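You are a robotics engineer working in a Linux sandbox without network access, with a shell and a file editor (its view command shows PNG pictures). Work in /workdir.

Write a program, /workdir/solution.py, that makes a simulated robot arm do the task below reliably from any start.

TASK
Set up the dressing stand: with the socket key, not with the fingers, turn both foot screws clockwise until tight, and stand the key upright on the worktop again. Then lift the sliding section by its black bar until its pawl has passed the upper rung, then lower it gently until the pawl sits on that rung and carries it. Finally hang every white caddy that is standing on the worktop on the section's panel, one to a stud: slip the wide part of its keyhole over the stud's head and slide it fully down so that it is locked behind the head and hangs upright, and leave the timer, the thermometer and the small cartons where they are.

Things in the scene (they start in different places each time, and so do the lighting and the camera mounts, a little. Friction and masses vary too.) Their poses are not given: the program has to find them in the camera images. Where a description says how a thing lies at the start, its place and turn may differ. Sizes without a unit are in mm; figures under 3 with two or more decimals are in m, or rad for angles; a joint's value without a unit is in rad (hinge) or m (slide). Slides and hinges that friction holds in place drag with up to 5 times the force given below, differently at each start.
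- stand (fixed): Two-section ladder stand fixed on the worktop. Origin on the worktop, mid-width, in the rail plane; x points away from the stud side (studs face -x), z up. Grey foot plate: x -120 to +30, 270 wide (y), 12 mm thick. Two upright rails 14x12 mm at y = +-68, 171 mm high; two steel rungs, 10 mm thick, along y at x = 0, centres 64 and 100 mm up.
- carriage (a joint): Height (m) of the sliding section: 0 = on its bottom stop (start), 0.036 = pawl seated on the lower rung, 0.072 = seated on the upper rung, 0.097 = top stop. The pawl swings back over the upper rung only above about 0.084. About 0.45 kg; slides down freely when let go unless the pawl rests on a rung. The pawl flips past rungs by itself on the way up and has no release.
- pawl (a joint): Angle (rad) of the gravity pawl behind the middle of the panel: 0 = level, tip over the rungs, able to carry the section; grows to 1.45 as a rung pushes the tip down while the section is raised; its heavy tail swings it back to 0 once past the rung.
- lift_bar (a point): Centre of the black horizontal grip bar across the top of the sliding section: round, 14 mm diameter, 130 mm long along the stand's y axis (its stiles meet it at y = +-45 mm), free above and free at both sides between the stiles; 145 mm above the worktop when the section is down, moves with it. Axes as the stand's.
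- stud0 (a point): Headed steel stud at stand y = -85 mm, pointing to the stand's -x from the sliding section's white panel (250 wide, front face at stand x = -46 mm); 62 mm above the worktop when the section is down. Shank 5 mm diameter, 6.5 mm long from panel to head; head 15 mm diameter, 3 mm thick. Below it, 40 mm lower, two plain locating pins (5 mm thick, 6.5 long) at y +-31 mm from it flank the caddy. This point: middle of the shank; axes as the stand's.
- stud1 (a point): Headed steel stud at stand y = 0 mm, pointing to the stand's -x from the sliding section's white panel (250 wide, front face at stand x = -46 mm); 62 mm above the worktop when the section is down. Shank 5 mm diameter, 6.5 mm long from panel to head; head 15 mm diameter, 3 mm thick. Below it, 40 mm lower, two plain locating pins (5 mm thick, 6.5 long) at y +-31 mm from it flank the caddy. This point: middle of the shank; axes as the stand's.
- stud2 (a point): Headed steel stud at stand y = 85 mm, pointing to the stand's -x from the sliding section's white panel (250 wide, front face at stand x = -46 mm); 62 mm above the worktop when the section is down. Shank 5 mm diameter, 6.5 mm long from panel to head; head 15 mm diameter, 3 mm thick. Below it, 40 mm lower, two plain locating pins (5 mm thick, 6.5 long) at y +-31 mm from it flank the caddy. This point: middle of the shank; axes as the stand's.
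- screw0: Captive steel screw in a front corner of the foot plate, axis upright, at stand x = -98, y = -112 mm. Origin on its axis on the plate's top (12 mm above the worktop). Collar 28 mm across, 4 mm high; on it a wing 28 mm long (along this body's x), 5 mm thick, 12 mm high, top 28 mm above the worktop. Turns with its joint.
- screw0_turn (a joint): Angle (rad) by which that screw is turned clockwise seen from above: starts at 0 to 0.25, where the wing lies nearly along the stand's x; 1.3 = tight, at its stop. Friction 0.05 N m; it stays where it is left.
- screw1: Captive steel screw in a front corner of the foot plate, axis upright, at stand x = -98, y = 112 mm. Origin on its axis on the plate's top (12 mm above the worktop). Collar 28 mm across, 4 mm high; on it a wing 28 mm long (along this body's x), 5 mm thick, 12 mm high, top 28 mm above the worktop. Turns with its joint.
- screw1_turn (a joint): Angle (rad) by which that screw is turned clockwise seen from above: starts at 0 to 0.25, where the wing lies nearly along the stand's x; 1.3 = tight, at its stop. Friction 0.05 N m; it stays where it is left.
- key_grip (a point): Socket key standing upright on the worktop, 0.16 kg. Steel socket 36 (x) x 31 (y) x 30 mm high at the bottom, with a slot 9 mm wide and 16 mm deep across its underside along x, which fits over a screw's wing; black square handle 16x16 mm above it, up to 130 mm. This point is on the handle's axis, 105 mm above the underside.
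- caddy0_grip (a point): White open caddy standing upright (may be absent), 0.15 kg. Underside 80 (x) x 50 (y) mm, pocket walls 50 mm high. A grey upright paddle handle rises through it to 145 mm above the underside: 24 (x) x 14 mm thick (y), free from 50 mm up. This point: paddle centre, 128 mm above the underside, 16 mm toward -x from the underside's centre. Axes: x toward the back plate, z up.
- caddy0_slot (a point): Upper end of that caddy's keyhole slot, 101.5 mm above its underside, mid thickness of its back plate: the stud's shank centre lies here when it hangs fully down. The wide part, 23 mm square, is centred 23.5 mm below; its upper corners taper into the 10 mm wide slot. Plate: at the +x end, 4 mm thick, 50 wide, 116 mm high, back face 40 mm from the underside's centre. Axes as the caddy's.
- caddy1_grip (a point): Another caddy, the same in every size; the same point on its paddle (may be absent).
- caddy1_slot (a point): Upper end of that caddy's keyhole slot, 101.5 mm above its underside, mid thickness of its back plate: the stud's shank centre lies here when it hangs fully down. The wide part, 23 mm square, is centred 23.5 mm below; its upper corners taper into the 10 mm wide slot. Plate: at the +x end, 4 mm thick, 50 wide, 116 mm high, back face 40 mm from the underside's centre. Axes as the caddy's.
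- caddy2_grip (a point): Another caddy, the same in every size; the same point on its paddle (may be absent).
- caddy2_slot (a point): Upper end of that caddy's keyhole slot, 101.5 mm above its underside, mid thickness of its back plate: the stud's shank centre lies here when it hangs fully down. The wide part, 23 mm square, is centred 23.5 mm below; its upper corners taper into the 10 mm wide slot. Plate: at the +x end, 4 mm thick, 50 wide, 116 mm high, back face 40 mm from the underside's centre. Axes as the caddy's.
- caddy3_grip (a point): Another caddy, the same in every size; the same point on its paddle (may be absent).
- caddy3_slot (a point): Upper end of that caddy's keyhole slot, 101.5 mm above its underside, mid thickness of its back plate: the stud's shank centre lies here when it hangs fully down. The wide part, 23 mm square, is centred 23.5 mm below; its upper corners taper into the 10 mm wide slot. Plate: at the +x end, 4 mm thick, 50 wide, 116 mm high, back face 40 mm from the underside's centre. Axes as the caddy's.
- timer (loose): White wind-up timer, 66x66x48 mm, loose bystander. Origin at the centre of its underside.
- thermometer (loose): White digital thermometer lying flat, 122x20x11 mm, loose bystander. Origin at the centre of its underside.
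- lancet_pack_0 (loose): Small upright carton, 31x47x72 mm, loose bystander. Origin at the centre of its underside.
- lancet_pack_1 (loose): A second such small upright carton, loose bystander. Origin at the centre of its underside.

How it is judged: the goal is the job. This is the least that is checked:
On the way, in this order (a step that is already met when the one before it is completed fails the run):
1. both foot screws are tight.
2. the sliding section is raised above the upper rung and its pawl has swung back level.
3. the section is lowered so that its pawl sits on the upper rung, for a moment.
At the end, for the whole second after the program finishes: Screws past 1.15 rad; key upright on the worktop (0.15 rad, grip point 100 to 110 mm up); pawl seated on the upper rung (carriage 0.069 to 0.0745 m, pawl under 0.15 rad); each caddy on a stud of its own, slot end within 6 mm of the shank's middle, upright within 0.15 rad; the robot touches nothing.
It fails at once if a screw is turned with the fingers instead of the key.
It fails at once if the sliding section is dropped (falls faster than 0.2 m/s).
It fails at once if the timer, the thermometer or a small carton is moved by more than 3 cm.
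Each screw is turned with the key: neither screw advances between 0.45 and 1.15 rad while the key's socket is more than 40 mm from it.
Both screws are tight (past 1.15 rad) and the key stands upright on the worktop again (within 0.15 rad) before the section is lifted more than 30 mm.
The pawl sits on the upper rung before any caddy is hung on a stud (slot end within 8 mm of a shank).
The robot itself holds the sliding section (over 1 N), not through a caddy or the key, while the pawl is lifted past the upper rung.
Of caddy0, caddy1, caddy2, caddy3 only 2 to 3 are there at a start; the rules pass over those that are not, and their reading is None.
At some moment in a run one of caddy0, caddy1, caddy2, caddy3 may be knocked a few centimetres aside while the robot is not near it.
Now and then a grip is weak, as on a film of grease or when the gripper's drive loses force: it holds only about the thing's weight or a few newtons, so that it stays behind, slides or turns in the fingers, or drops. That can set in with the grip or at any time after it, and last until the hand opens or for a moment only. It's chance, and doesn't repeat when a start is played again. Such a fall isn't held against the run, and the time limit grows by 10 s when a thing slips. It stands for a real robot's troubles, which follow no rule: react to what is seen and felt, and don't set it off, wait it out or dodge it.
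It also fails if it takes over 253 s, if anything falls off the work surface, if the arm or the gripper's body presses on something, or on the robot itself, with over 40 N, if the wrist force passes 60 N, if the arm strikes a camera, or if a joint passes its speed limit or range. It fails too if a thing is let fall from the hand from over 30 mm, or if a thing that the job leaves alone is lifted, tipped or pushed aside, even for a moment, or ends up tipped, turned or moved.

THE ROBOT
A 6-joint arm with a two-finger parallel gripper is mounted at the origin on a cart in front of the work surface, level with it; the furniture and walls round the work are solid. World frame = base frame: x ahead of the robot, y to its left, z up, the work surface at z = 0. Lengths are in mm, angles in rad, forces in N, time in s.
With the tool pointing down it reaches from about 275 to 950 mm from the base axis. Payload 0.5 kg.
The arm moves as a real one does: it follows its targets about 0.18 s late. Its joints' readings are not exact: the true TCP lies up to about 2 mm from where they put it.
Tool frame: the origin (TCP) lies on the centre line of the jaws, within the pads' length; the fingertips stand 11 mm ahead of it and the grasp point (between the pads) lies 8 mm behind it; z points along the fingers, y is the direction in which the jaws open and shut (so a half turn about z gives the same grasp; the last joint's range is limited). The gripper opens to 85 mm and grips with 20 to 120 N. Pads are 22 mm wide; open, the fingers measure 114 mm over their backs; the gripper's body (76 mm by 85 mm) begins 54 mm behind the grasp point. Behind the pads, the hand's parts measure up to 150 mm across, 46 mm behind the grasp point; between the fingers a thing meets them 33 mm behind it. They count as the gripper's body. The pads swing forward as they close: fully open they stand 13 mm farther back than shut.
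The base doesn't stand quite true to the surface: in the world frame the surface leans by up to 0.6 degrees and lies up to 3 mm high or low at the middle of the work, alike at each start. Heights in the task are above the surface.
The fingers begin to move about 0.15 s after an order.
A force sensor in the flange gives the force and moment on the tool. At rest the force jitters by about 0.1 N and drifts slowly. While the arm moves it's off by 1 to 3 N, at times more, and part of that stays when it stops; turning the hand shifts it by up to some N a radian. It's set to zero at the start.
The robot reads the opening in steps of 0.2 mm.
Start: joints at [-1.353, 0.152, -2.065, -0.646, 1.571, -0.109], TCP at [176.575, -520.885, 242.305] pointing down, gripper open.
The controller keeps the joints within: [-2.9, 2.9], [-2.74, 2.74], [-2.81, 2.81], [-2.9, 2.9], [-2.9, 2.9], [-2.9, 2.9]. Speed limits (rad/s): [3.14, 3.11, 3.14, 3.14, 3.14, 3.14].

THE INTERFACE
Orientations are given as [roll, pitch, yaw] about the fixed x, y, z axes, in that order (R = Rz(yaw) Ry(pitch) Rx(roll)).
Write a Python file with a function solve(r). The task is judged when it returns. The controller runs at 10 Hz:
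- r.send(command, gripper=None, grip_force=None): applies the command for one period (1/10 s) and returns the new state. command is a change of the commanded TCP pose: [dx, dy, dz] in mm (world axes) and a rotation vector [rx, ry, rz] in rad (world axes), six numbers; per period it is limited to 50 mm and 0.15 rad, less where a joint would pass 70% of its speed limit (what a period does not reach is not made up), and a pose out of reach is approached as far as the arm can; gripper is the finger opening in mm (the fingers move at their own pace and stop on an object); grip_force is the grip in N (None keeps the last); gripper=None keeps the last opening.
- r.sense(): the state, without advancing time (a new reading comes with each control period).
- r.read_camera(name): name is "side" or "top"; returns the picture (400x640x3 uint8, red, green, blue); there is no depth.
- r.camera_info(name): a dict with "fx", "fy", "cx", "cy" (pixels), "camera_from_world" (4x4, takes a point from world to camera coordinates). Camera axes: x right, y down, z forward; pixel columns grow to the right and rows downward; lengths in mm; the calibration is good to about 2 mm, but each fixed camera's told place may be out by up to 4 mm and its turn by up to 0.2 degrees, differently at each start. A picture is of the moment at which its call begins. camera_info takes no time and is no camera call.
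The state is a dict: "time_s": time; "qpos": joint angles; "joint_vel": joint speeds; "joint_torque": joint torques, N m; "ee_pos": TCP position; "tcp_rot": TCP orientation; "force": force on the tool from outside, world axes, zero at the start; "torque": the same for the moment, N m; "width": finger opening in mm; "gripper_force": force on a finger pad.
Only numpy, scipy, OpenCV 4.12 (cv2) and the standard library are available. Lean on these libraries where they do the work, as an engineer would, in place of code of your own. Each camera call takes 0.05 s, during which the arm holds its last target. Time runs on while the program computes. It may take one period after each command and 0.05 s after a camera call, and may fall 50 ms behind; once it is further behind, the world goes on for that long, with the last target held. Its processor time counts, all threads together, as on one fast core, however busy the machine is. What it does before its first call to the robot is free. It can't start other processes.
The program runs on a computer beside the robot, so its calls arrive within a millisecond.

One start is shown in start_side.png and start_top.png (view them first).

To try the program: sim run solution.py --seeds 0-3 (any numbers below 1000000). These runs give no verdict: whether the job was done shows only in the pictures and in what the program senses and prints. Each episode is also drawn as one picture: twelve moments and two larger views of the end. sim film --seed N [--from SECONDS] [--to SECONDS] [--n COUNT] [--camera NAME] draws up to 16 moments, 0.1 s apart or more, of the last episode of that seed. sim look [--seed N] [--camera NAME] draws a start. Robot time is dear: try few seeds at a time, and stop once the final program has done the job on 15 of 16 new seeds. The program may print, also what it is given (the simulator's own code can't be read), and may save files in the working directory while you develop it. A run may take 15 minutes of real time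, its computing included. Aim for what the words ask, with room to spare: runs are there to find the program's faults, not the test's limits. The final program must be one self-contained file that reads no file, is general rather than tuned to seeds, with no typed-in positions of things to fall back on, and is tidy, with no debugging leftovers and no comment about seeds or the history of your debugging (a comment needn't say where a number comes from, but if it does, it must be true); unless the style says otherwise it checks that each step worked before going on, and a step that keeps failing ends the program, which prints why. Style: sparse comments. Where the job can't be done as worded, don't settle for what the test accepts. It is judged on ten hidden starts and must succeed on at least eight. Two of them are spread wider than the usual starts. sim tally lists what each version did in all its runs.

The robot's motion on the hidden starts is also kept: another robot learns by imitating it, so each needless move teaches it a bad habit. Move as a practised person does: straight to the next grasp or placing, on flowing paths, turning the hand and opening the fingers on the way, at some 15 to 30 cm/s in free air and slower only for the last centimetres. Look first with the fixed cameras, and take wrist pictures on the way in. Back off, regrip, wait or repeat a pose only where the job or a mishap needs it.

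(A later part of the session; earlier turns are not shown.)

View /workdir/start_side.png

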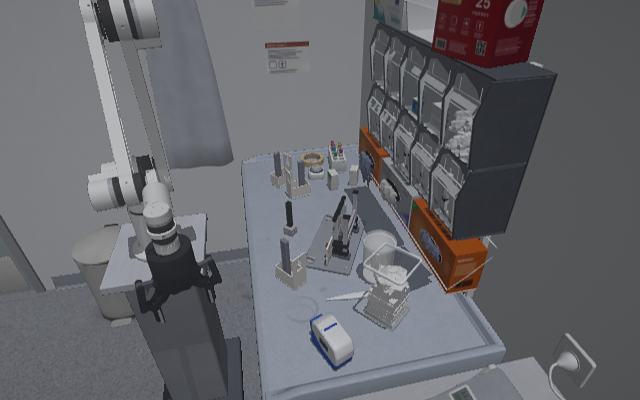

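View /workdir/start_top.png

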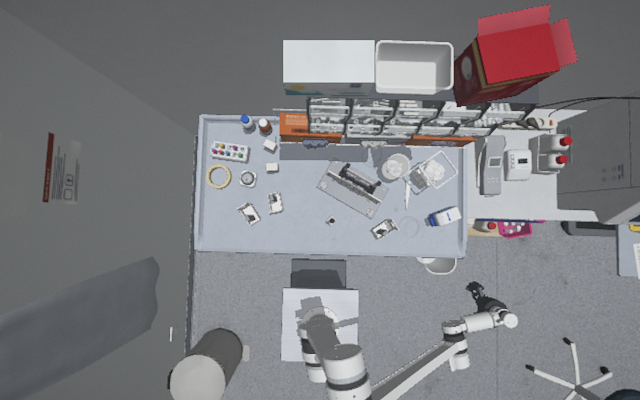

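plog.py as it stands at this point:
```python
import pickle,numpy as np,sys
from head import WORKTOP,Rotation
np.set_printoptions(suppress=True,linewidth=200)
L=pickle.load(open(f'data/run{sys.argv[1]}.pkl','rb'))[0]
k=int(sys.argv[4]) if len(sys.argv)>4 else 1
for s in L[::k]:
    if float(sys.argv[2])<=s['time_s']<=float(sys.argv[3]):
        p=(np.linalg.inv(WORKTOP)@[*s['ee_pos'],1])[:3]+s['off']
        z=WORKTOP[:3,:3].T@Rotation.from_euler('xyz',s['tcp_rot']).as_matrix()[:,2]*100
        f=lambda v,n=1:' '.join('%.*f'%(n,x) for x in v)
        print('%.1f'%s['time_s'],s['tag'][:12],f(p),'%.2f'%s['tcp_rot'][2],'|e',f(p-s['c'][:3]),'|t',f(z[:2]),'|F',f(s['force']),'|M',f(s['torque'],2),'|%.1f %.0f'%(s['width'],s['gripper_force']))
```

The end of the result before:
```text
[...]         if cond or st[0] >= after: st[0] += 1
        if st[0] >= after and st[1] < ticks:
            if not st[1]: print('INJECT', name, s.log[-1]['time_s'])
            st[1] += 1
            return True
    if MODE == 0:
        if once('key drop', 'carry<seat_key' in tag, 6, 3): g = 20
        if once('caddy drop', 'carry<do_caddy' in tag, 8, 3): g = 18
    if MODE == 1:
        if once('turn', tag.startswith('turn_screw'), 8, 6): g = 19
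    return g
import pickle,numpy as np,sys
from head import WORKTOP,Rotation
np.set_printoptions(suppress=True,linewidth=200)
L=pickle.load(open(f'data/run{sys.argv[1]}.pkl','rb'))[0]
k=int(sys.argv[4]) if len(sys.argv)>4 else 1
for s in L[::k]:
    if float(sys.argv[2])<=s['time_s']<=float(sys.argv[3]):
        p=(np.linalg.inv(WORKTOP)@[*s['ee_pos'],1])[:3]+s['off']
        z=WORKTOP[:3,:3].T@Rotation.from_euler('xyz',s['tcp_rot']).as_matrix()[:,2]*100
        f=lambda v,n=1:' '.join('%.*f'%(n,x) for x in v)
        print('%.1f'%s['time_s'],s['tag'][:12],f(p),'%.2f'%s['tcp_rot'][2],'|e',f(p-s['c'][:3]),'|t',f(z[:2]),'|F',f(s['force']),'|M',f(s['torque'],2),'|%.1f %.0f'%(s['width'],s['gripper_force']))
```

```bash
cd /workdir; python3 plog.py 12 49.5 57 2; grep -A60 "seed 12" last.log | head -80 | cut -c1-220
```

```bash
cd /workdir; sed -n 296,352p core.py; sed -n 1,45p scene.py; sed -n 294,312p job.py; sim tally | tail -30
```

```text
49.7 feel<hang<do 552.2 163.1 174.0 2.57 |e -2.7 1.6 -0.5 |t -0.2 0.0 |F -2.6 4.0 0.3 |M 0.53 0.89 0.04 |13.0 78
49.9 move<hang<do 552.4 162.9 173.3 2.57 |e 0.3 -0.3 0.2 |t -0.4 0.1 |F -4.3 5.0 0.2 |M 0.75 1.26 0.05 |13.0 79
50.1 move<hang<do 552.5 163.1 172.9 2.57 |e 0.9 -0.4 4.4 |t -0.4 0.2 |F -7.6 5.6 0.7 |M 0.83 1.81 0.03 |13.0 79
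50.3 feel<hang<do 552.7 163.4 168.7 2.57 |e 1.5 -0.4 5.4 |t -0.3 0.3 |F -6.8 6.3 1.0 |M 1.01 1.74 0.11 |13.0 79
50.5 feel<hang<do 552.6 163.3 164.0 2.57 |e 1.5 -0.6 3.9 |t -0.3 0.3 |F -5.4 5.9 0.9 |M 0.93 1.57 0.13 |13.0 79
50.7 feel<hang<do 552.6 163.3 161.0 2.57 |e 1.5 -0.6 3.2 |t -0.3 0.3 |F -5.9 5.6 1.2 |M 0.95 1.58 0.15 |13.0 79
50.9 feel<hang<do 552.6 163.2 158.5 2.57 |e 1.5 -0.6 3.2 |t -0.3 0.3 |F -6.1 5.3 1.4 |M 0.97 1.60 0.15 |13.0 79
51.1 feel<hang<do 552.6 163.2 156.1 2.57 |e 1.5 -0.6 3.1 |t -0.3 0.3 |F -6.0 5.4 1.1 |M 0.99 1.61 0.15 |13.0 79
51.3 feel<hang<do 552.6 163.2 153.7 2.57 |e 1.4 -0.6 3.1 |t -0.3 0.3 |F -6.5 5.7 1.0 |M 0.98 1.63 0.16 |13.0 79
51.5 feel<hang<do 552.6 163.2 151.3 2.57 |e 1.4 -0.7 3.1 |t -0.3 0.3 |F -6.2 6.3 1.1 |M 0.99 1.65 0.16 |13.0 79
51.7 release<do_c 552.7 163.4 149.9 2.57 |e 1.6 -0.5 -0.4 |t -0.2 0.4 |F -14.1 6.7 11.0 |M 0.97 3.05 0.12 |13.0 80
52.0 move<leave_s 553.3 162.3 150.4 2.57 |e 5.0 -3.4 -7.1 |t 0.1 -0.1 |F 1.2 1.0 0.1 |M -0.06 0.04 -0.01 |41.9 0
52.2 move<leave_s 547.6 165.6 161.4 2.57 |e 9.1 -6.4 -21.2 |t -0.2 -0.1 |F 1.7 1.3 -0.3 |M -0.05 0.03 0.00 |44.1 0
52.4 move<reach_d 537.5 171.8 188.4 2.56 |e 10.1 0.1 -19.1 |t 0.2 -0.0 |F 0.7 1.9 -0.1 |M -0.03 0.06 0.00 |44.1 0
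52.6 move<reach_d 527.2 169.6 209.8 2.48 |e 7.3 19.0 -3.5 |t 0.6 0.0 |F 1.1 2.5 1.0 |M -0.01 0.07 -0.01 |44.1 0
52.8 move<reach_d 519.3 148.6 214.4 2.29 |e 5.4 27.3 2.7 |t 0.4 -0.0 |F 2.4 1.5 1.4 |M -0.05 0.07 -0.03 |44.1 0
53.0 move<reach_d 512.4 119.9 212.3 2.05 |e 4.4 28.0 2.3 |t -0.1 -0.1 |F 2.2 1.1 0.2 |M -0.05 0.08 -0.02 |44.1 0
53.2 move<reach_d 506.6 90.6 210.7 1.81 |e 4.6 28.0 2.4 |t -0.1 -0.0 |F 2.6 0.2 -0.7 |M -0.05 0.06 -0.04 |44.1 0
53.4 move<reach_d 500.8 61.2 209.0 1.57 |e 4.8 28.1 2.3 |t -0.1 0.0 |F 0.2 0.1 1.0 |M -0.02 0.08 -0.03 |44.1 0
53.6 move<reach_d 495.0 31.9 207.3 1.32 |e 5.0 28.2 2.3 |t -0.1 0.1 |F 0.2 -0.9 0.5 |M -0.01 0.08 -0.04 |44.1 0
53.8 release<let_ 487.2 9.8 204.0 1.11 |e -4.7 -12.7 -2.3 |t -0.6 1.0 |F 0.0 1.5 -1.6 |M 0.01 0.16 -0.05 |43.9 0
54.0 settle<relea 487.8 11.3 205.1 1.15 |e -4.1 -11.3 -1.2 |t -0.4 -0.9 |F 0.2 -16.8 -5.1 |M -2.79 0.51 -0.64 |45.9 8
54.2 settle<let_g 487.4 10.5 205.2 1.18 |e -4.5 -12.1 -1.1 |t -0.7 -2.7 |F -0.5 -34.8 -7.3 |M -5.85 0.61 -1.25 |45.9 15
54.4 release<let_ 487.8 10.3 205.6 1.19 |e 0.4 -0.1 0.4 |t -0.6 -2.8 |F 7.6 -37.1 -8.2 |M -6.21 -0.75 -1.21 |44.3 13
54.6 settle<relea 487.2 9.9 205.2 1.18 |e -0.2 -0.5 0.0 |t -0.5 -1.0 |F 2.3 -10.5 -4.0 |M -1.67 0.04 -0.38 |45.9 4
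54.8 settle<let_g 487.0 10.0 205.3 1.19 |e -0.4 -0.4 0.1 |t -0.4 -0.8 |F 2.5 -7.9 -3.3 |M -1.28 -0.01 -0.30 |45.9 3
55.1 settle<recov 486.9 10.0 205.6 1.19 |e -0.5 -0.3 -2.8 |t -0.3 -0.7 |F 0.9 -7.4 -6.0 |M -1.15 0.35 -0.28 |45.9 3
55.3 settle<recov 485.4 11.0 208.0 1.19 |e -2.0 0.7 -5.9 |t -0.5 -0.4 |F 1.5 -3.9 -2.2 |M -0.51 0.14 -0.13 |45.9 1
55.5 move<stand_b 485.7 11.9 212.8 1.19 |e -1.7 1.5 -2.2 |t -0.3 0.0 |F -0.2 0.0 -1.5 |M 0.13 0.42 -0.02 |45.9 1
55.7 move<stand_b 485.6 11.2 215.3 1.19 |e 6.0 1.3 -7.8 |t -0.2 0.1 |F 1.2 0.7 -0.8 |M 0.04 0.11 -0.03 |45.9 0
55.9 move<stand_b 477.6 9.2 231.7 1.19 |e 25.1 1.2 -19.9 |t 0.5 -0.0 |F 1.5 -0.2 -0.9 |M -0.01 0.02 -0.04 |45.9 0
56.1 move<stand_b 449.6 7.3 262.0 1.19 |e 32.1 1.5 -26.3 |t 0.6 -0.0 |F 1.8 -0.2 1.0 |M -0.01 0.06 -0.04 |45.9 0
56.3 move<stand_b 415.3 5.0 299.0 1.19 |e 32.9 1.5 -26.0 |t 0.9 -0.1 |F 1.9 -0.1 -0.7 |M 0.00 0.07 -0.04 |45.9 0
56.5 settle<stand 378.0 3.1 332.1 1.19 |e 28.5 1.8 -27.5 |t 0.3 0.0 |F 1.2 0.7 -0.9 |M -0.00 0.09 -0.03 |45.9 0
56.7 settle<stand 347.7 1.2 363.9 1.19 |e 15.8 1.1 -14.1 |t 0.6 -0.0 |F 2.1 -0.7 0.5 |M -0.01 0.09 -0.04 |45.9 0
56.9 settle<stand 333.0 0.4 378.8 1.19 |e 3.0 0.4 -1.2 |t 0.6 -0.0 |F 1.3 -0.5 1.0 |M -0.02 0.10 -0.04 |45.9 0
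seed 12: ran (70.25 s, 3.25 s of it while the program computed)
  peaks (forces smoothed over 0.04 s; joint_speed as a share of its limit): {'wrist_N': 37.69, 'joint_speed': 0.48}
  printed:
    stand [593.4  35.8] -0.57 key [448.2 130.7] 0.56 0.88 [(np.float64(377.0), np.float64(243.0), np.float64(1.54), np.float64(0.74)), (np.float64(409.0), np.float64(386.0), np.float64(-2.68), np.float64(0.66)), (np.floa
    hand [[1.2, 2.8], [0.7, 2.8], [1.0, 2.9]]
    width 15.1 78
    in hand 0.0 0.0 score 0.55 gain 0.000
    slot 0.142
    in hand 0.0 0.0 score 0.40 gain 0.000
    slot 0.253
    blocked at 27.9
    in after 1.4
    seated [0.9 1.3] 21.1
    wing -0.08 (-98, 112)
    stop at 1.509 torque 0.81 drag 0.144
    in hand 19.0 0.0 score 0.33 gain 0.010
    in hand 0.0 0.0 score 0.53 gain 0.000
    wing 0.11 (-98, -112)
    stop at 1.476 torque 0.68 drag 0.153
    moved [409. 386.] [(array([484., 396.]), array([0.83,  nan]))]
    in hand 0.0 0.0 score 0.50 gain 0.000
    down [354. -60.] 0.2 True
    key stands 0.76 True
    top 92.6
    section at 72.0
    section [0.68 0.74 0.97]
    side 1.05 0.67
    width 13.0 79
    in hand 0.0 0.0 score 0.48 gain 0.000
    in hand 0.0 -0.05 score 0.33 gain 0.025
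    shift [0.2 0.  0.6]
    panel at [ 1.3 -0.3 -0.9] True
    slot end at [  1.2  -0.2 -24.3] True
    side 1.15 0.54
    width 13.0 79
    in hand 0.0 0.0 score 0.45 gain 0.000
    detour [[478.3, 354.0, 180.0, 1.5], [518.1, 185.0, 179.5, 2.6]]
    in hand 0.0 -0.05 score 0.22 gain 0.000
    shift [2.3 0.  1.5]
    panel at [ 0.4 -0.1 -0.5] True
    slot end at [  0.7   0.3 -24.3] True
    hanging a caddy: the hand met something on its way
       at 53.6583
    let go 0.63
    hanging a caddy: the hand met something on its way
       at 54.3083
    let go 0.62
    survey [(array([ 469., -178.]), np.float64(0.67))]
    side 0.97 0.64
    width 13.0 79
    in hand 0.0 0.0 score 0.41 gain 0.000
    detour [[454.1, -172.6, 308.0, -0.3], [426.3, 41.9, 308.0, -0.6], [426.3, 41.9, 179.5, -0.6]]
    in hand 0.0 0.0 score 0.43 gain 0.000
    shift [-0.2 -0.  -0.5]
    panel at [ 0.6  0.1 -0.3] True
    slot end at [  0.5   0.2 -23.5] True
    survey []
    final {0: array([0.38, 0.23]), 85: array([0.53, 0.16]), -85: array([0.4 , 0.46])} [0.77 0.76]
    Done: screws tight, key standing, section on the upper rung, 3 caddies hung.
    TAG 1422.64
seed 13: ran (61.73 s, 1.57 s of it while the program computed)
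--
seed 12 drawn, picture: /workdir/pics/film_72_12.png
seed 13 drawn, picture: /workdir/pics/film_72_13.png
seed 14 drawn, picture: /workdir/pics/film_72_14.png
seed 15 drawn, picture: /workdir/pics/film_72_15.png
seed 16 drawn, picture: /workdir/pics/film_72_16.png
seed 17 drawn, picture: /workdir/pics/film_72_17.png
6 run
```

```text
    return found


def compare(view, model, T, moves, debug=None):
    """Paint the model with the colours that fit best; give the misfit and its normal equations."""
    cam, scale = view.camera, model.scale
    window = cam.window(model, T, 4)
    faces = cam.faces(model, T)
    image = cut(view.image, window) / view.level
    h, w = image.shape[:2]
    labels = cam.draw(model, T, window, scale, faces)
    n = len(model.kinds) + 1
    pixel = (np.arange(h * scale) // scale)[:, None] * w + np.arange(w * scale) // scale
    cover = np.bincount((pixel * n + labels).ravel(), minlength=h * w * n).reshape(h, w, n)
    cover = cv2.GaussianBlur(cover.astype(np.float32) / scale ** 2, (3, 3), BLUR)
    usable = cut(view.usable, window)
    clear = (cover[..., 0] > 0.97) * usable
    back = sum(k * cv2.GaussianBlur(image * clear[..., None], (0, 0), s) for k, s in ((1, 1.0), (0.02, 4)))
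    mass = sum(k * cv2.GaussianBlur(clear, (0, 0), s) for k, s in ((1, 1.0), (0.02, 4)))
    back = (back + 1e-6) / (mass[..., None] + 1e-6)
    inside = np.flatnonzero((cover[..., 0] < 0.995) * usable)
    A = cover.reshape(-1, n)[inside, 1:]
    b = (image - cover[..., :1] * back).reshape(-1, 3)[inside]
    prior = model.shades(T)[1:, None]
    weight = np.ones((len(inside), 1), np.float32)
    for _ in range(3):
        colours = np.linalg.solve(A.T @ (A * weight) + 0.3 * np.eye(n - 1), A.T @ (b * weight) + 0.3 * prior)
        residual = b - A @ colours
        error = np.mean(residual ** 2, 1, keepdims=True) / 0.1 ** 2
        weight = 1 / (1 + error)
    palette = np.zeros((256, 1, 4), np.float32)
    palette[1:n, 0, :3], palette[0, 0, 3] = colours, 1

    def painted(P):
        small = shrink(cv2.LUT(cv2.merge([cam.draw(model, P, window, scale, faces)] * 4), palette), scale)
        return small[..., :3] + small[..., 3:] * back

    if debug is not None: debug.append((image, painted(T)))  # DEV
    root = np.sqrt(weight)
    J = np.array([((painted(nudged(T, m)) - painted(nudged(T, -m))).reshape(-1, 3)[inside] * root / 2).ravel()
                  for m in moves]).reshape(len(moves), 3 * len(inside))
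    return np.log1p(error).sum(), len(inside), J @ J.T, J @ (residual * root).ravel()


def flat_moves(turn):
    return np.array([[1.2, 0, 0, 0, 0, 0], [0, 1.2, 0, 0, 0, 0], [0, 0, 0, 0, 0, turn]])


def refine(views, model, T, moves, rounds=6):
    for _ in range(rounds):
        fits = [compare(view, model, T, moves) for view in views]
        H, g = sum(f[2] for f in fits), sum(f[3] for f in fits)
        step = np.clip(1.3 * np.linalg.solve(H + 1e-3 * np.eye(len(moves)), g), -3, 3)
        T = nudged(T, step @ moves)
        if np.abs(step).max() < 0.08:
            break
    return T, sum(f[0] for f in fits) / max(1, sum(f[1] for f in fits))


KEY_SEEN, CADDY_SEEN = 0.45, 0.3


def near(point, radius):
    return (point[0] - radius, point[0] + radius + 0.1, point[1] - radius, point[1] + radius + 0.1)


def turned(count, span=2 * np.pi, pivot=0, level=0):
    return [pose(z=level, yaw=a) @ pose(-pivot) for a in np.arange(count) * span / count]


def best_match(views, model, rests, box, step=2.0):
    grid, scores = search(views, model, rests, box, step, features=(detail, edges, edges))
    return peaks(grid, scores, rests, 1, step)[0]


def likeness(view, model, T, radius=2):
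    return best_match([view], model, [pose(-T[0, 3], -T[1, 3]) @ T], near(T[:2, 3], radius))[0]


class Thing:
    """A loose thing at rest, and how well each camera showed it there (nan: hidden by the arm)."""

    def __init__(self, model, T, views):
        self.model, self.T = model, T
        self.scores = np.array([likeness(view, model, T) if view.shows(model, T) else np.nan for view in views])
        seen = np.maximum(self.scores[np.isfinite(self.scores)], 0)
        self.score = np.sqrt(seen.prod()) if len(seen) == 2 else 0.75 * seen.sum()

    def moved(self, views):
        shares = Thing(self.model, self.T, views).scores / self.scores
        return np.isfinite(shares).any() and np.nanmax(shares) < 0.75


def find_stand(top, side):
    """Also turns the side camera so that it agrees with the top one."""
    rests = [pose(yaw=a) for a in np.arange(-1.2, 1.21, 0.1)]
    score, T = peaks(*search([top], STAND, rests, (420, 800, -280, 280), tile=70), rests, 1, 1)[0]
    if score < 0.33:
        raise Stuck("the stand is not to be seen")
    T = refine([top], STAND, T, flat_moves(0.012), 10)[0]
    aside = best_match([side], STAND, [pose(yaw=heading(T))], near(T[:2, 3], 26))[1]
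    aside = refine([side], STAND, aside, flat_moves(0.012), 10)[0]
    def wiggle_in(self, rest, wing):
        """Presses lightly and works the key about and across the wing until it drops over it."""
        arm = self.arm
        centre, top, lead = arm.aim.copy(), arm.place()[2], np.zeros(2)
        across = pose(yaw=self.yaw - wing)[:2, 1]
        for t in np.arange(0.1, 3.4 if self.slot_odds < 0.12 else 6, 0.1):
            wanted = centre[:2] + np.clip(1.5 * (t - 0.6), 0, 4.5) * np.sin(2 * np.pi * (t - 0.6) / 2.7) * across
            # The joints stick, so the command leads by what the socket lags.
            lead = np.clip(0.7 * lead + 0.5 * (wanted - (arm.hand() @ self.grip)[:2, 3]), -3, 3)
            z = arm.aim[2] + np.clip(0.07 * ((arm.force() - rest)[2] - 3.5), -0.3, 0.2)
            arm.halt([*wanted + lead, z, centre[3] + min(0.12 + 0.03 * t, 0.2) * np.sin(2 * np.pi * t / 0.9)])
            arm.tick()
            if arm.place()[2] < top - 1.5 or abs((arm.force() - rest)[5]) > 0.15:
                print("in after", round(t, 1))  # DEV
                arm.halt([*arm.place()[:2], z, arm.place()[3]])
                return True
        return False

    def turn_screw(self, screw):
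version 1, probe.py: 1 runs, on seeds 0; peak wrist force 0 N, highest fall 0 mm, largest shift of a thing to be left alone 0 mm
version 2, probe.py: 48 runs, on seeds 0-47; peak wrist force 0 N, highest fall 0 mm, largest shift of a thing to be left alone 0 mm
version 3, exp1.py: 1 runs, on seeds 3; peak wrist force 15 N, highest fall 0 mm, largest shift of a thing to be left alone 0 mm
version 4, dev.py: 1 runs, on seeds 3; peak wrist force 48 N, highest fall 0 mm, largest shift of a thing to be left alone 0 mm
version 5, dev.py: 1 runs, on seeds 3; peak wrist force 40 N, highest fall 0 mm, largest shift of a thing to be left alone 0 mm
version 6, dev.py: 1 runs, on seeds 3; peak wrist force 25 N, highest fall 0 mm, largest shift of a thing to be left alone 0 mm
version 7, dev.py: 3 runs, on seeds 0-2; peak wrist force 27 N, highest fall 0 mm, largest shift of a thing to be left alone 0 mm
version 8, dev.py: 4 runs, on seeds 0,2,4-5; peak wrist force 32 N, highest fall 1 mm, largest shift of a thing to be left alone 0 mm
version 9, dev.py: 6 runs, on seeds 6-11; peak wrist force 31 N, highest fall 1 mm, largest shift of a thing to be left alone 4 mm
version 10, dev.py: 6 runs, on seeds 12-17; peak wrist force 38 N, highest fall 0 mm, largest shift of a thing to be left alone 0 mm
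The program as it stands hasn't run.
```

```bash
cd /workdir; sim tally --help | head; grep -n "seed [0-9]*: ran" -A1 all.log | grep -v "^--" | cut -c1-200 | tail -44
cat > dif.py <<'E'
import pickle,sys,numpy as np,cv2
rows=[]
for s in sys.argv[1:]:
    L,P,_=pickle.load(open(f'data/run{s}.pkl','rb'))
    row=[]
    for cam,sl in (('top',np.s_[60:340,130:510]),('side',np.s_[90:370,110:530])):
        ims=[p[2] for p in P if p[0]==cam]
        a,b=ims[0].astype(float),ims[-1].astype(float)
        d=np.clip(128+3*(b-a).mean(2),0,255).astype(np.uint8)
        row+= [ims[0][sl][...,::-1], cv2.cvtColor(d[sl],8)]
    rows.append(np.hstack(row))
cv2.imwrite('z1.png',np.vstack(rows))
E
python3 dif.py 6 7 8; cp z1.png z2.png; python3 dif.py 9 10 11
```

View /workdir/z2.png

View /workdir/z1.png

```text
usage: sim tally [-h] [program]

positional arguments:
  program

options:
  -h, --help  show this help message and exit
1:seed 3: ran (24.12 s, 1.97 s of it while the program computed)
2-  peaks (forces smoothed over 0.04 s; joint_speed as a share of its limit): {'wrist_N': 48.04, 'joint_speed': 0.35}
19:seed 3: ran (27.55 s, 2.4 s of it while the program computed)
20-  peaks (forces smoothed over 0.04 s; joint_speed as a share of its limit): {'wrist_N': 40.0, 'joint_speed': 0.35}
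39:seed 3: ran (48.84 s, 2.99 s of it while the program computed)
40-  peaks (forces smoothed over 0.04 s; joint_speed as a share of its limit): {'wrist_N': 24.62, 'joint_speed': 0.35}
68:seed 0: ran (96.69 s, 3.99 s of it while the program computed)
69-  peaks (forces smoothed over 0.04 s; joint_speed as a share of its limit): {'wrist_N': 24.28, 'joint_speed': 0.53}
118:seed 1: ran (61.96 s, 4.91 s of it while the program computed)
119-  peaks (forces smoothed over 0.04 s; joint_speed as a share of its limit): {'wrist_N': 24.37, 'joint_speed': 0.39}
175:seed 2: ran (58.59 s, 4.94 s of it while the program computed)
176-  peaks (forces smoothed over 0.04 s; joint_speed as a share of its limit): {'wrist_N': 26.77, 'joint_speed': 0.48}
219:seed 0: ran (71.72 s, 4.32 s of it while the program computed)
220-  peaks (forces smoothed over 0.04 s; joint_speed as a share of its limit): {'wrist_N': 23.82, 'joint_speed': 0.53}
278:seed 2: ran (68.6 s, 3.55 s of it while the program computed)
279-  peaks (forces smoothed over 0.04 s; joint_speed as a share of its limit): {'wrist_N': 27.58, 'joint_speed': 0.49}
330:seed 4: ran (72.45 s, 3.7 s of it while the program computed)
331-  peaks (forces smoothed over 0.04 s; joint_speed as a share of its limit): {'wrist_N': 24.44, 'joint_speed': 0.4}
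389:seed 5: ran (74.23 s, 3.83 s of it while the program computed)
390-  peaks (forces smoothed over 0.04 s; joint_speed as a share of its limit): {'wrist_N': 31.8, 'joint_speed': 0.55}
538:seed 6: ran (57.51 s, 2.91 s of it while the program computed)
539-  peaks (forces smoothed over 0.04 s; joint_speed as a share of its limit): {'wrist_N': 20.85, 'joint_speed': 0.43}
593:seed 7: ran (51.89 s, 4.09 s of it while the program computed)
594-  peaks (forces smoothed over 0.04 s; joint_speed as a share of its limit): {'wrist_N': 30.88, 'joint_speed': 0.43}
636:seed 8: ran (79.22 s, 4.52 s of it while the program computed)
637-  peaks (forces smoothed over 0.04 s; joint_speed as a share of its limit): {'wrist_N': 27.52, 'joint_speed': 0.53}
702:seed 9: ran (60.26 s, 2.51 s of it while the program computed)
703-  peaks (forces smoothed over 0.04 s; joint_speed as a share of its limit): {'wrist_N': 15.96, 'joint_speed': 0.48}
749:seed 10: ran (66.65 s, 6.35 s of it while the program computed)
750-  peaks (forces smoothed over 0.04 s; joint_speed as a share of its limit): {'wrist_N': 24.89, 'joint_speed': 0.49}
803:seed 11: ran (69.21 s, 3.21 s of it while the program computed)
804-  peaks (forces smoothed over 0.04 s; joint_speed as a share of its limit): {'wrist_N': 25.34, 'joint_speed': 0.57}
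864:seed 12: ran (70.25 s, 3.25 s of it while the program computed)
865-  peaks (forces smoothed over 0.04 s; joint_speed as a share of its limit): {'wrist_N': 37.69, 'joint_speed': 0.48}
924:seed 13: ran (61.73 s, 1.57 s of it while the program computed)
925-  peaks (forces smoothed over 0.04 s; joint_speed as a share of its limit): {'wrist_N': 34.58, 'joint_speed': 0.5}
980:seed 14: ran (61.56 s, 3.41 s of it while the program computed)
981-  peaks (forces smoothed over 0.04 s; joint_speed as a share of its limit): {'wrist_N': 27.51, 'joint_speed': 0.46}
1039:seed 15: ran (65.42 s, 3.32 s of it while the program computed)
1040-  peaks (forces smoothed over 0.04 s; joint_speed as a share of its limit): {'wrist_N': 36.46, 'joint_speed': 0.51}
1087:seed 16: ran (60.54 s, 2.34 s of it while the program computed)
1088-  peaks (forces smoothed over 0.04 s; joint_speed as a share of its limit): {'wrist_N': 22.87, 'joint_speed': 0.52}
1138:seed 17: ran (56.19 s, 3.54 s of it while the program computed)
1139-  peaks (forces smoothed over 0.04 s; joint_speed as a share of its limit): {'wrist_N': 19.53, 'joint_speed': 0.48}
```

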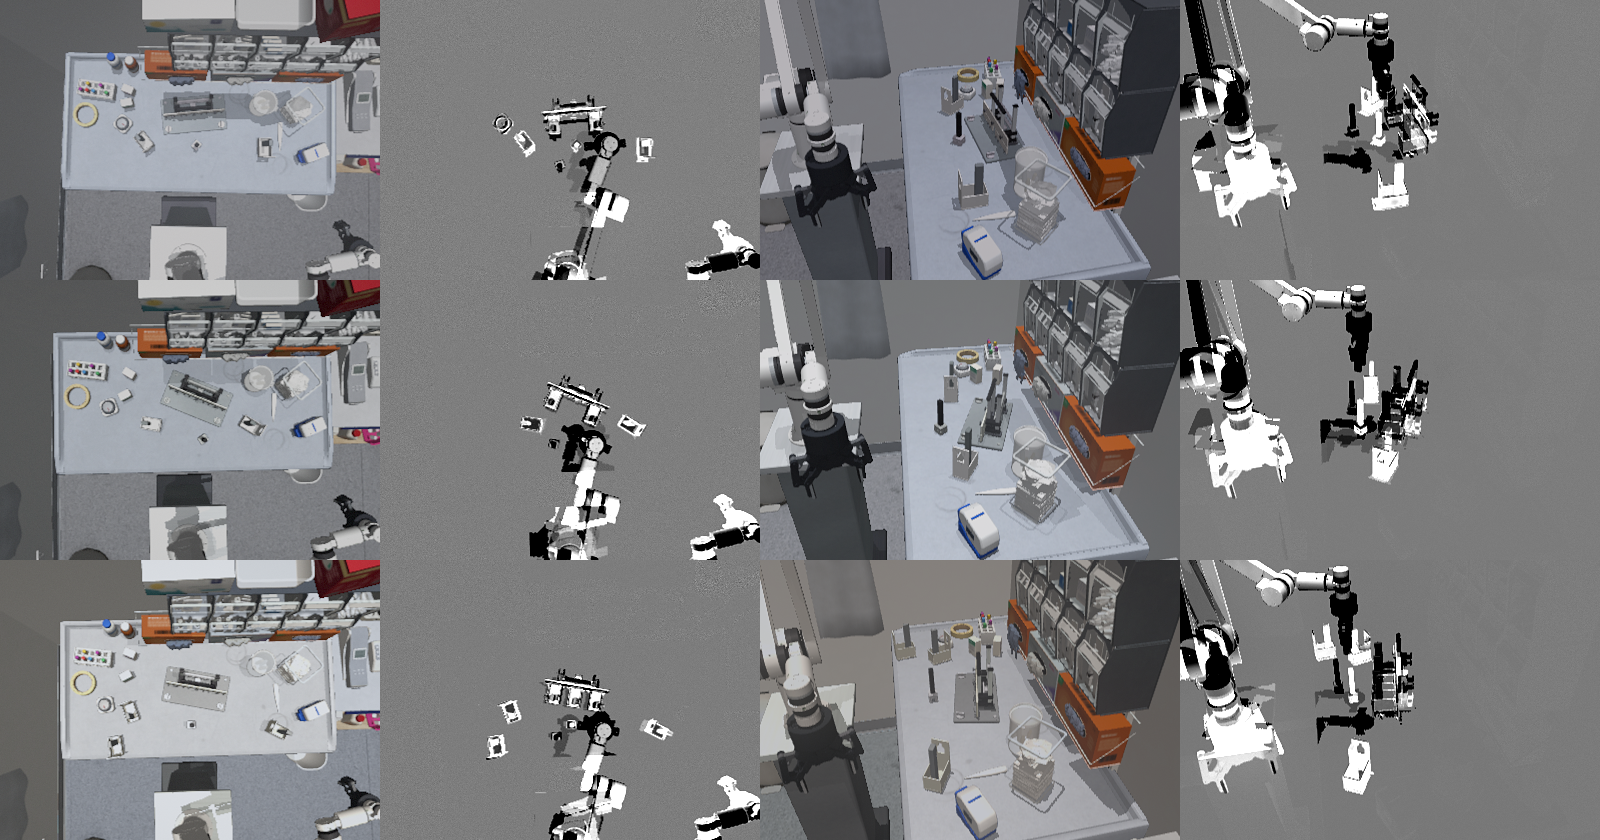

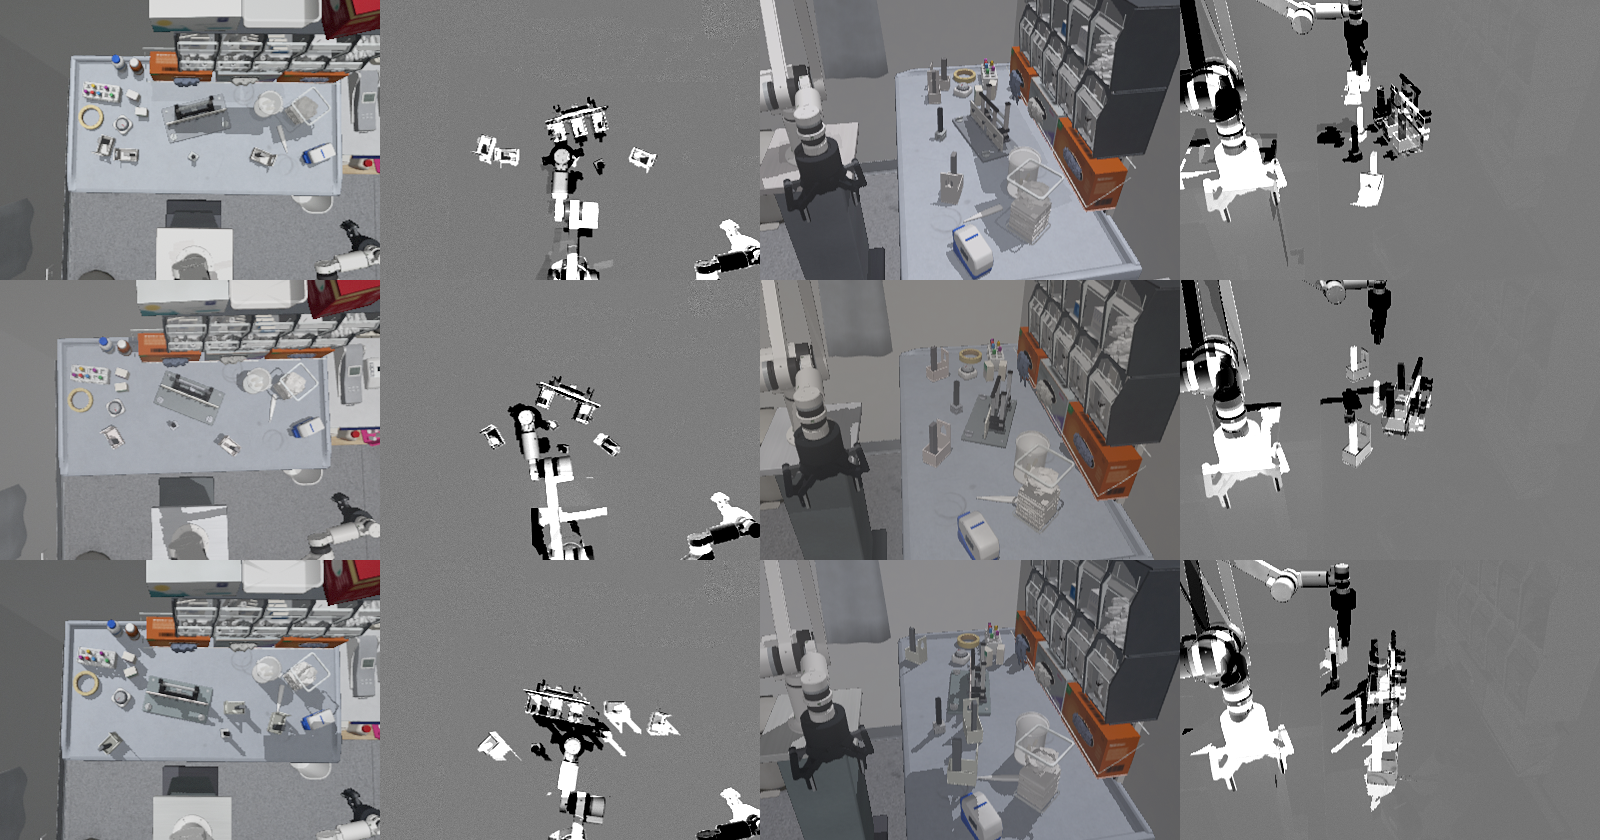

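```bash
cd /workdir; sed -n 538,592p all.log | cut -c1-260| sed 's/np.float64//g'; python3 - <<'E'
import pickle,numpy as np,cv2
L,P,_=pickle.load(open('data/run6.pkl','rb'))
ims=[(p[1]['time_s'],p[2]) for p in P if p[0]=='top']
t=[]
for s,im in ims:
    c=cv2.resize(im[160:230,225:305,::-1],None,fx=4,fy=4,interpolation=cv2.INTER_CUBIC); cv2.putText(c,'%.1f'%s,(5,20),0,.7,(0,0,255),2); t.append(c)
while len(t)%5: t.append(t[0]*0)
cv2.imwrite('z1.png',np.vstack([np.hstack(t[i:i+5]) for i in range(0,len(t),5)]))
E
```

View /workdir/z1.png

```text
seed 6: ran (57.51 s, 2.91 s of it while the program computed)
  peaks (forces smoothed over 0.04 s; joint_speed as a share of its limit): {'wrist_N': 20.85, 'joint_speed': 0.43}
  printed:
    evidence [ 0.02  -0.022  0.012]
    stand [668.3  -7. ] 0.109 key [493.  -26.5] 2.41 0.79 [((489.0), (-308.0), (-3.12), (0.74)), ((504.0), (191.0), (-2.44), (0.67)), ((280.0), (201.0), np.floa
    hand [[1.6, -1.6], [1.9, -1.2], [2.0, -1.3]]
    width 15.1 78
      force dip 6.0 8.5 15.81
      force dip 6.1 7.6 15.996
      force dip 6.2 7.6 15.996
    tightening the screws: the grip on the key went weak
       at 6.1917
    down [493. -26.] -8.2 False
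    let go 0.45
    width 15.1 78
    in hand -2.0 0.0 score 0.54 gain 0.000
    slot 0.076
    in hand 0.0 0.0 score 0.49 gain 0.000
    slot 0.073
    wing 0.05 (-98, -112)
    stop at 1.502 torque 0.77 drag 0.204
    in hand -2.0 0.0 score 0.45 gain 0.000
    in hand 0.0 0.0 score 0.48 gain 0.000
    wing 0.05 (-98, 112)
    stop at 1.452 torque 0.44 drag 0.115
    in hand -2.0 0.0 score 0.50 gain 0.000
    down [407.  40.] -0.8 True
    top 91.8
    section at 72.0
    section [0.52 0.63 0.96]
    moved [504. 191.] [(array([515., 247.]), array([0.65, 0.59]))]
    side 0.93 0.59
    width 13.2 78
      force dip 34.1 17.7 13.764
      force dip 34.2 17.1 13.764
      force dip 34.3 16.7 13.764
    hanging a caddy: the grip on the caddy went weak
       at 34.275
    down [527. 257.] 8.5 True
    let go 0.45
    width 13.0 79
    in hand 0.0 0.0 score 0.43 gain 0.000
    in hand 0.0 0.0 score 0.43 gain 0.000
    shift [0.2 0.  0.1]
    panel at [-0.1 -0.6 -1. ] True
    slot end at [ -0.1  -0.4 -25.5] True
    side 0.96 0.78
    width 13.0 79
    in hand 0.0 0.0 score 0.57 gain 0.000
    in hand 0.0 0.0 score 0.38 gain 0.000
    shift [ 0.4 -0.   0. ]
    panel at [-0.   0.2 -1. ] True
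    slot end at [ -0.    0.3 -24.4] True
    survey [(array([280., 201.]), (0.15))] key [0.71250552 0.80535966]
    TAG 1423.98
```

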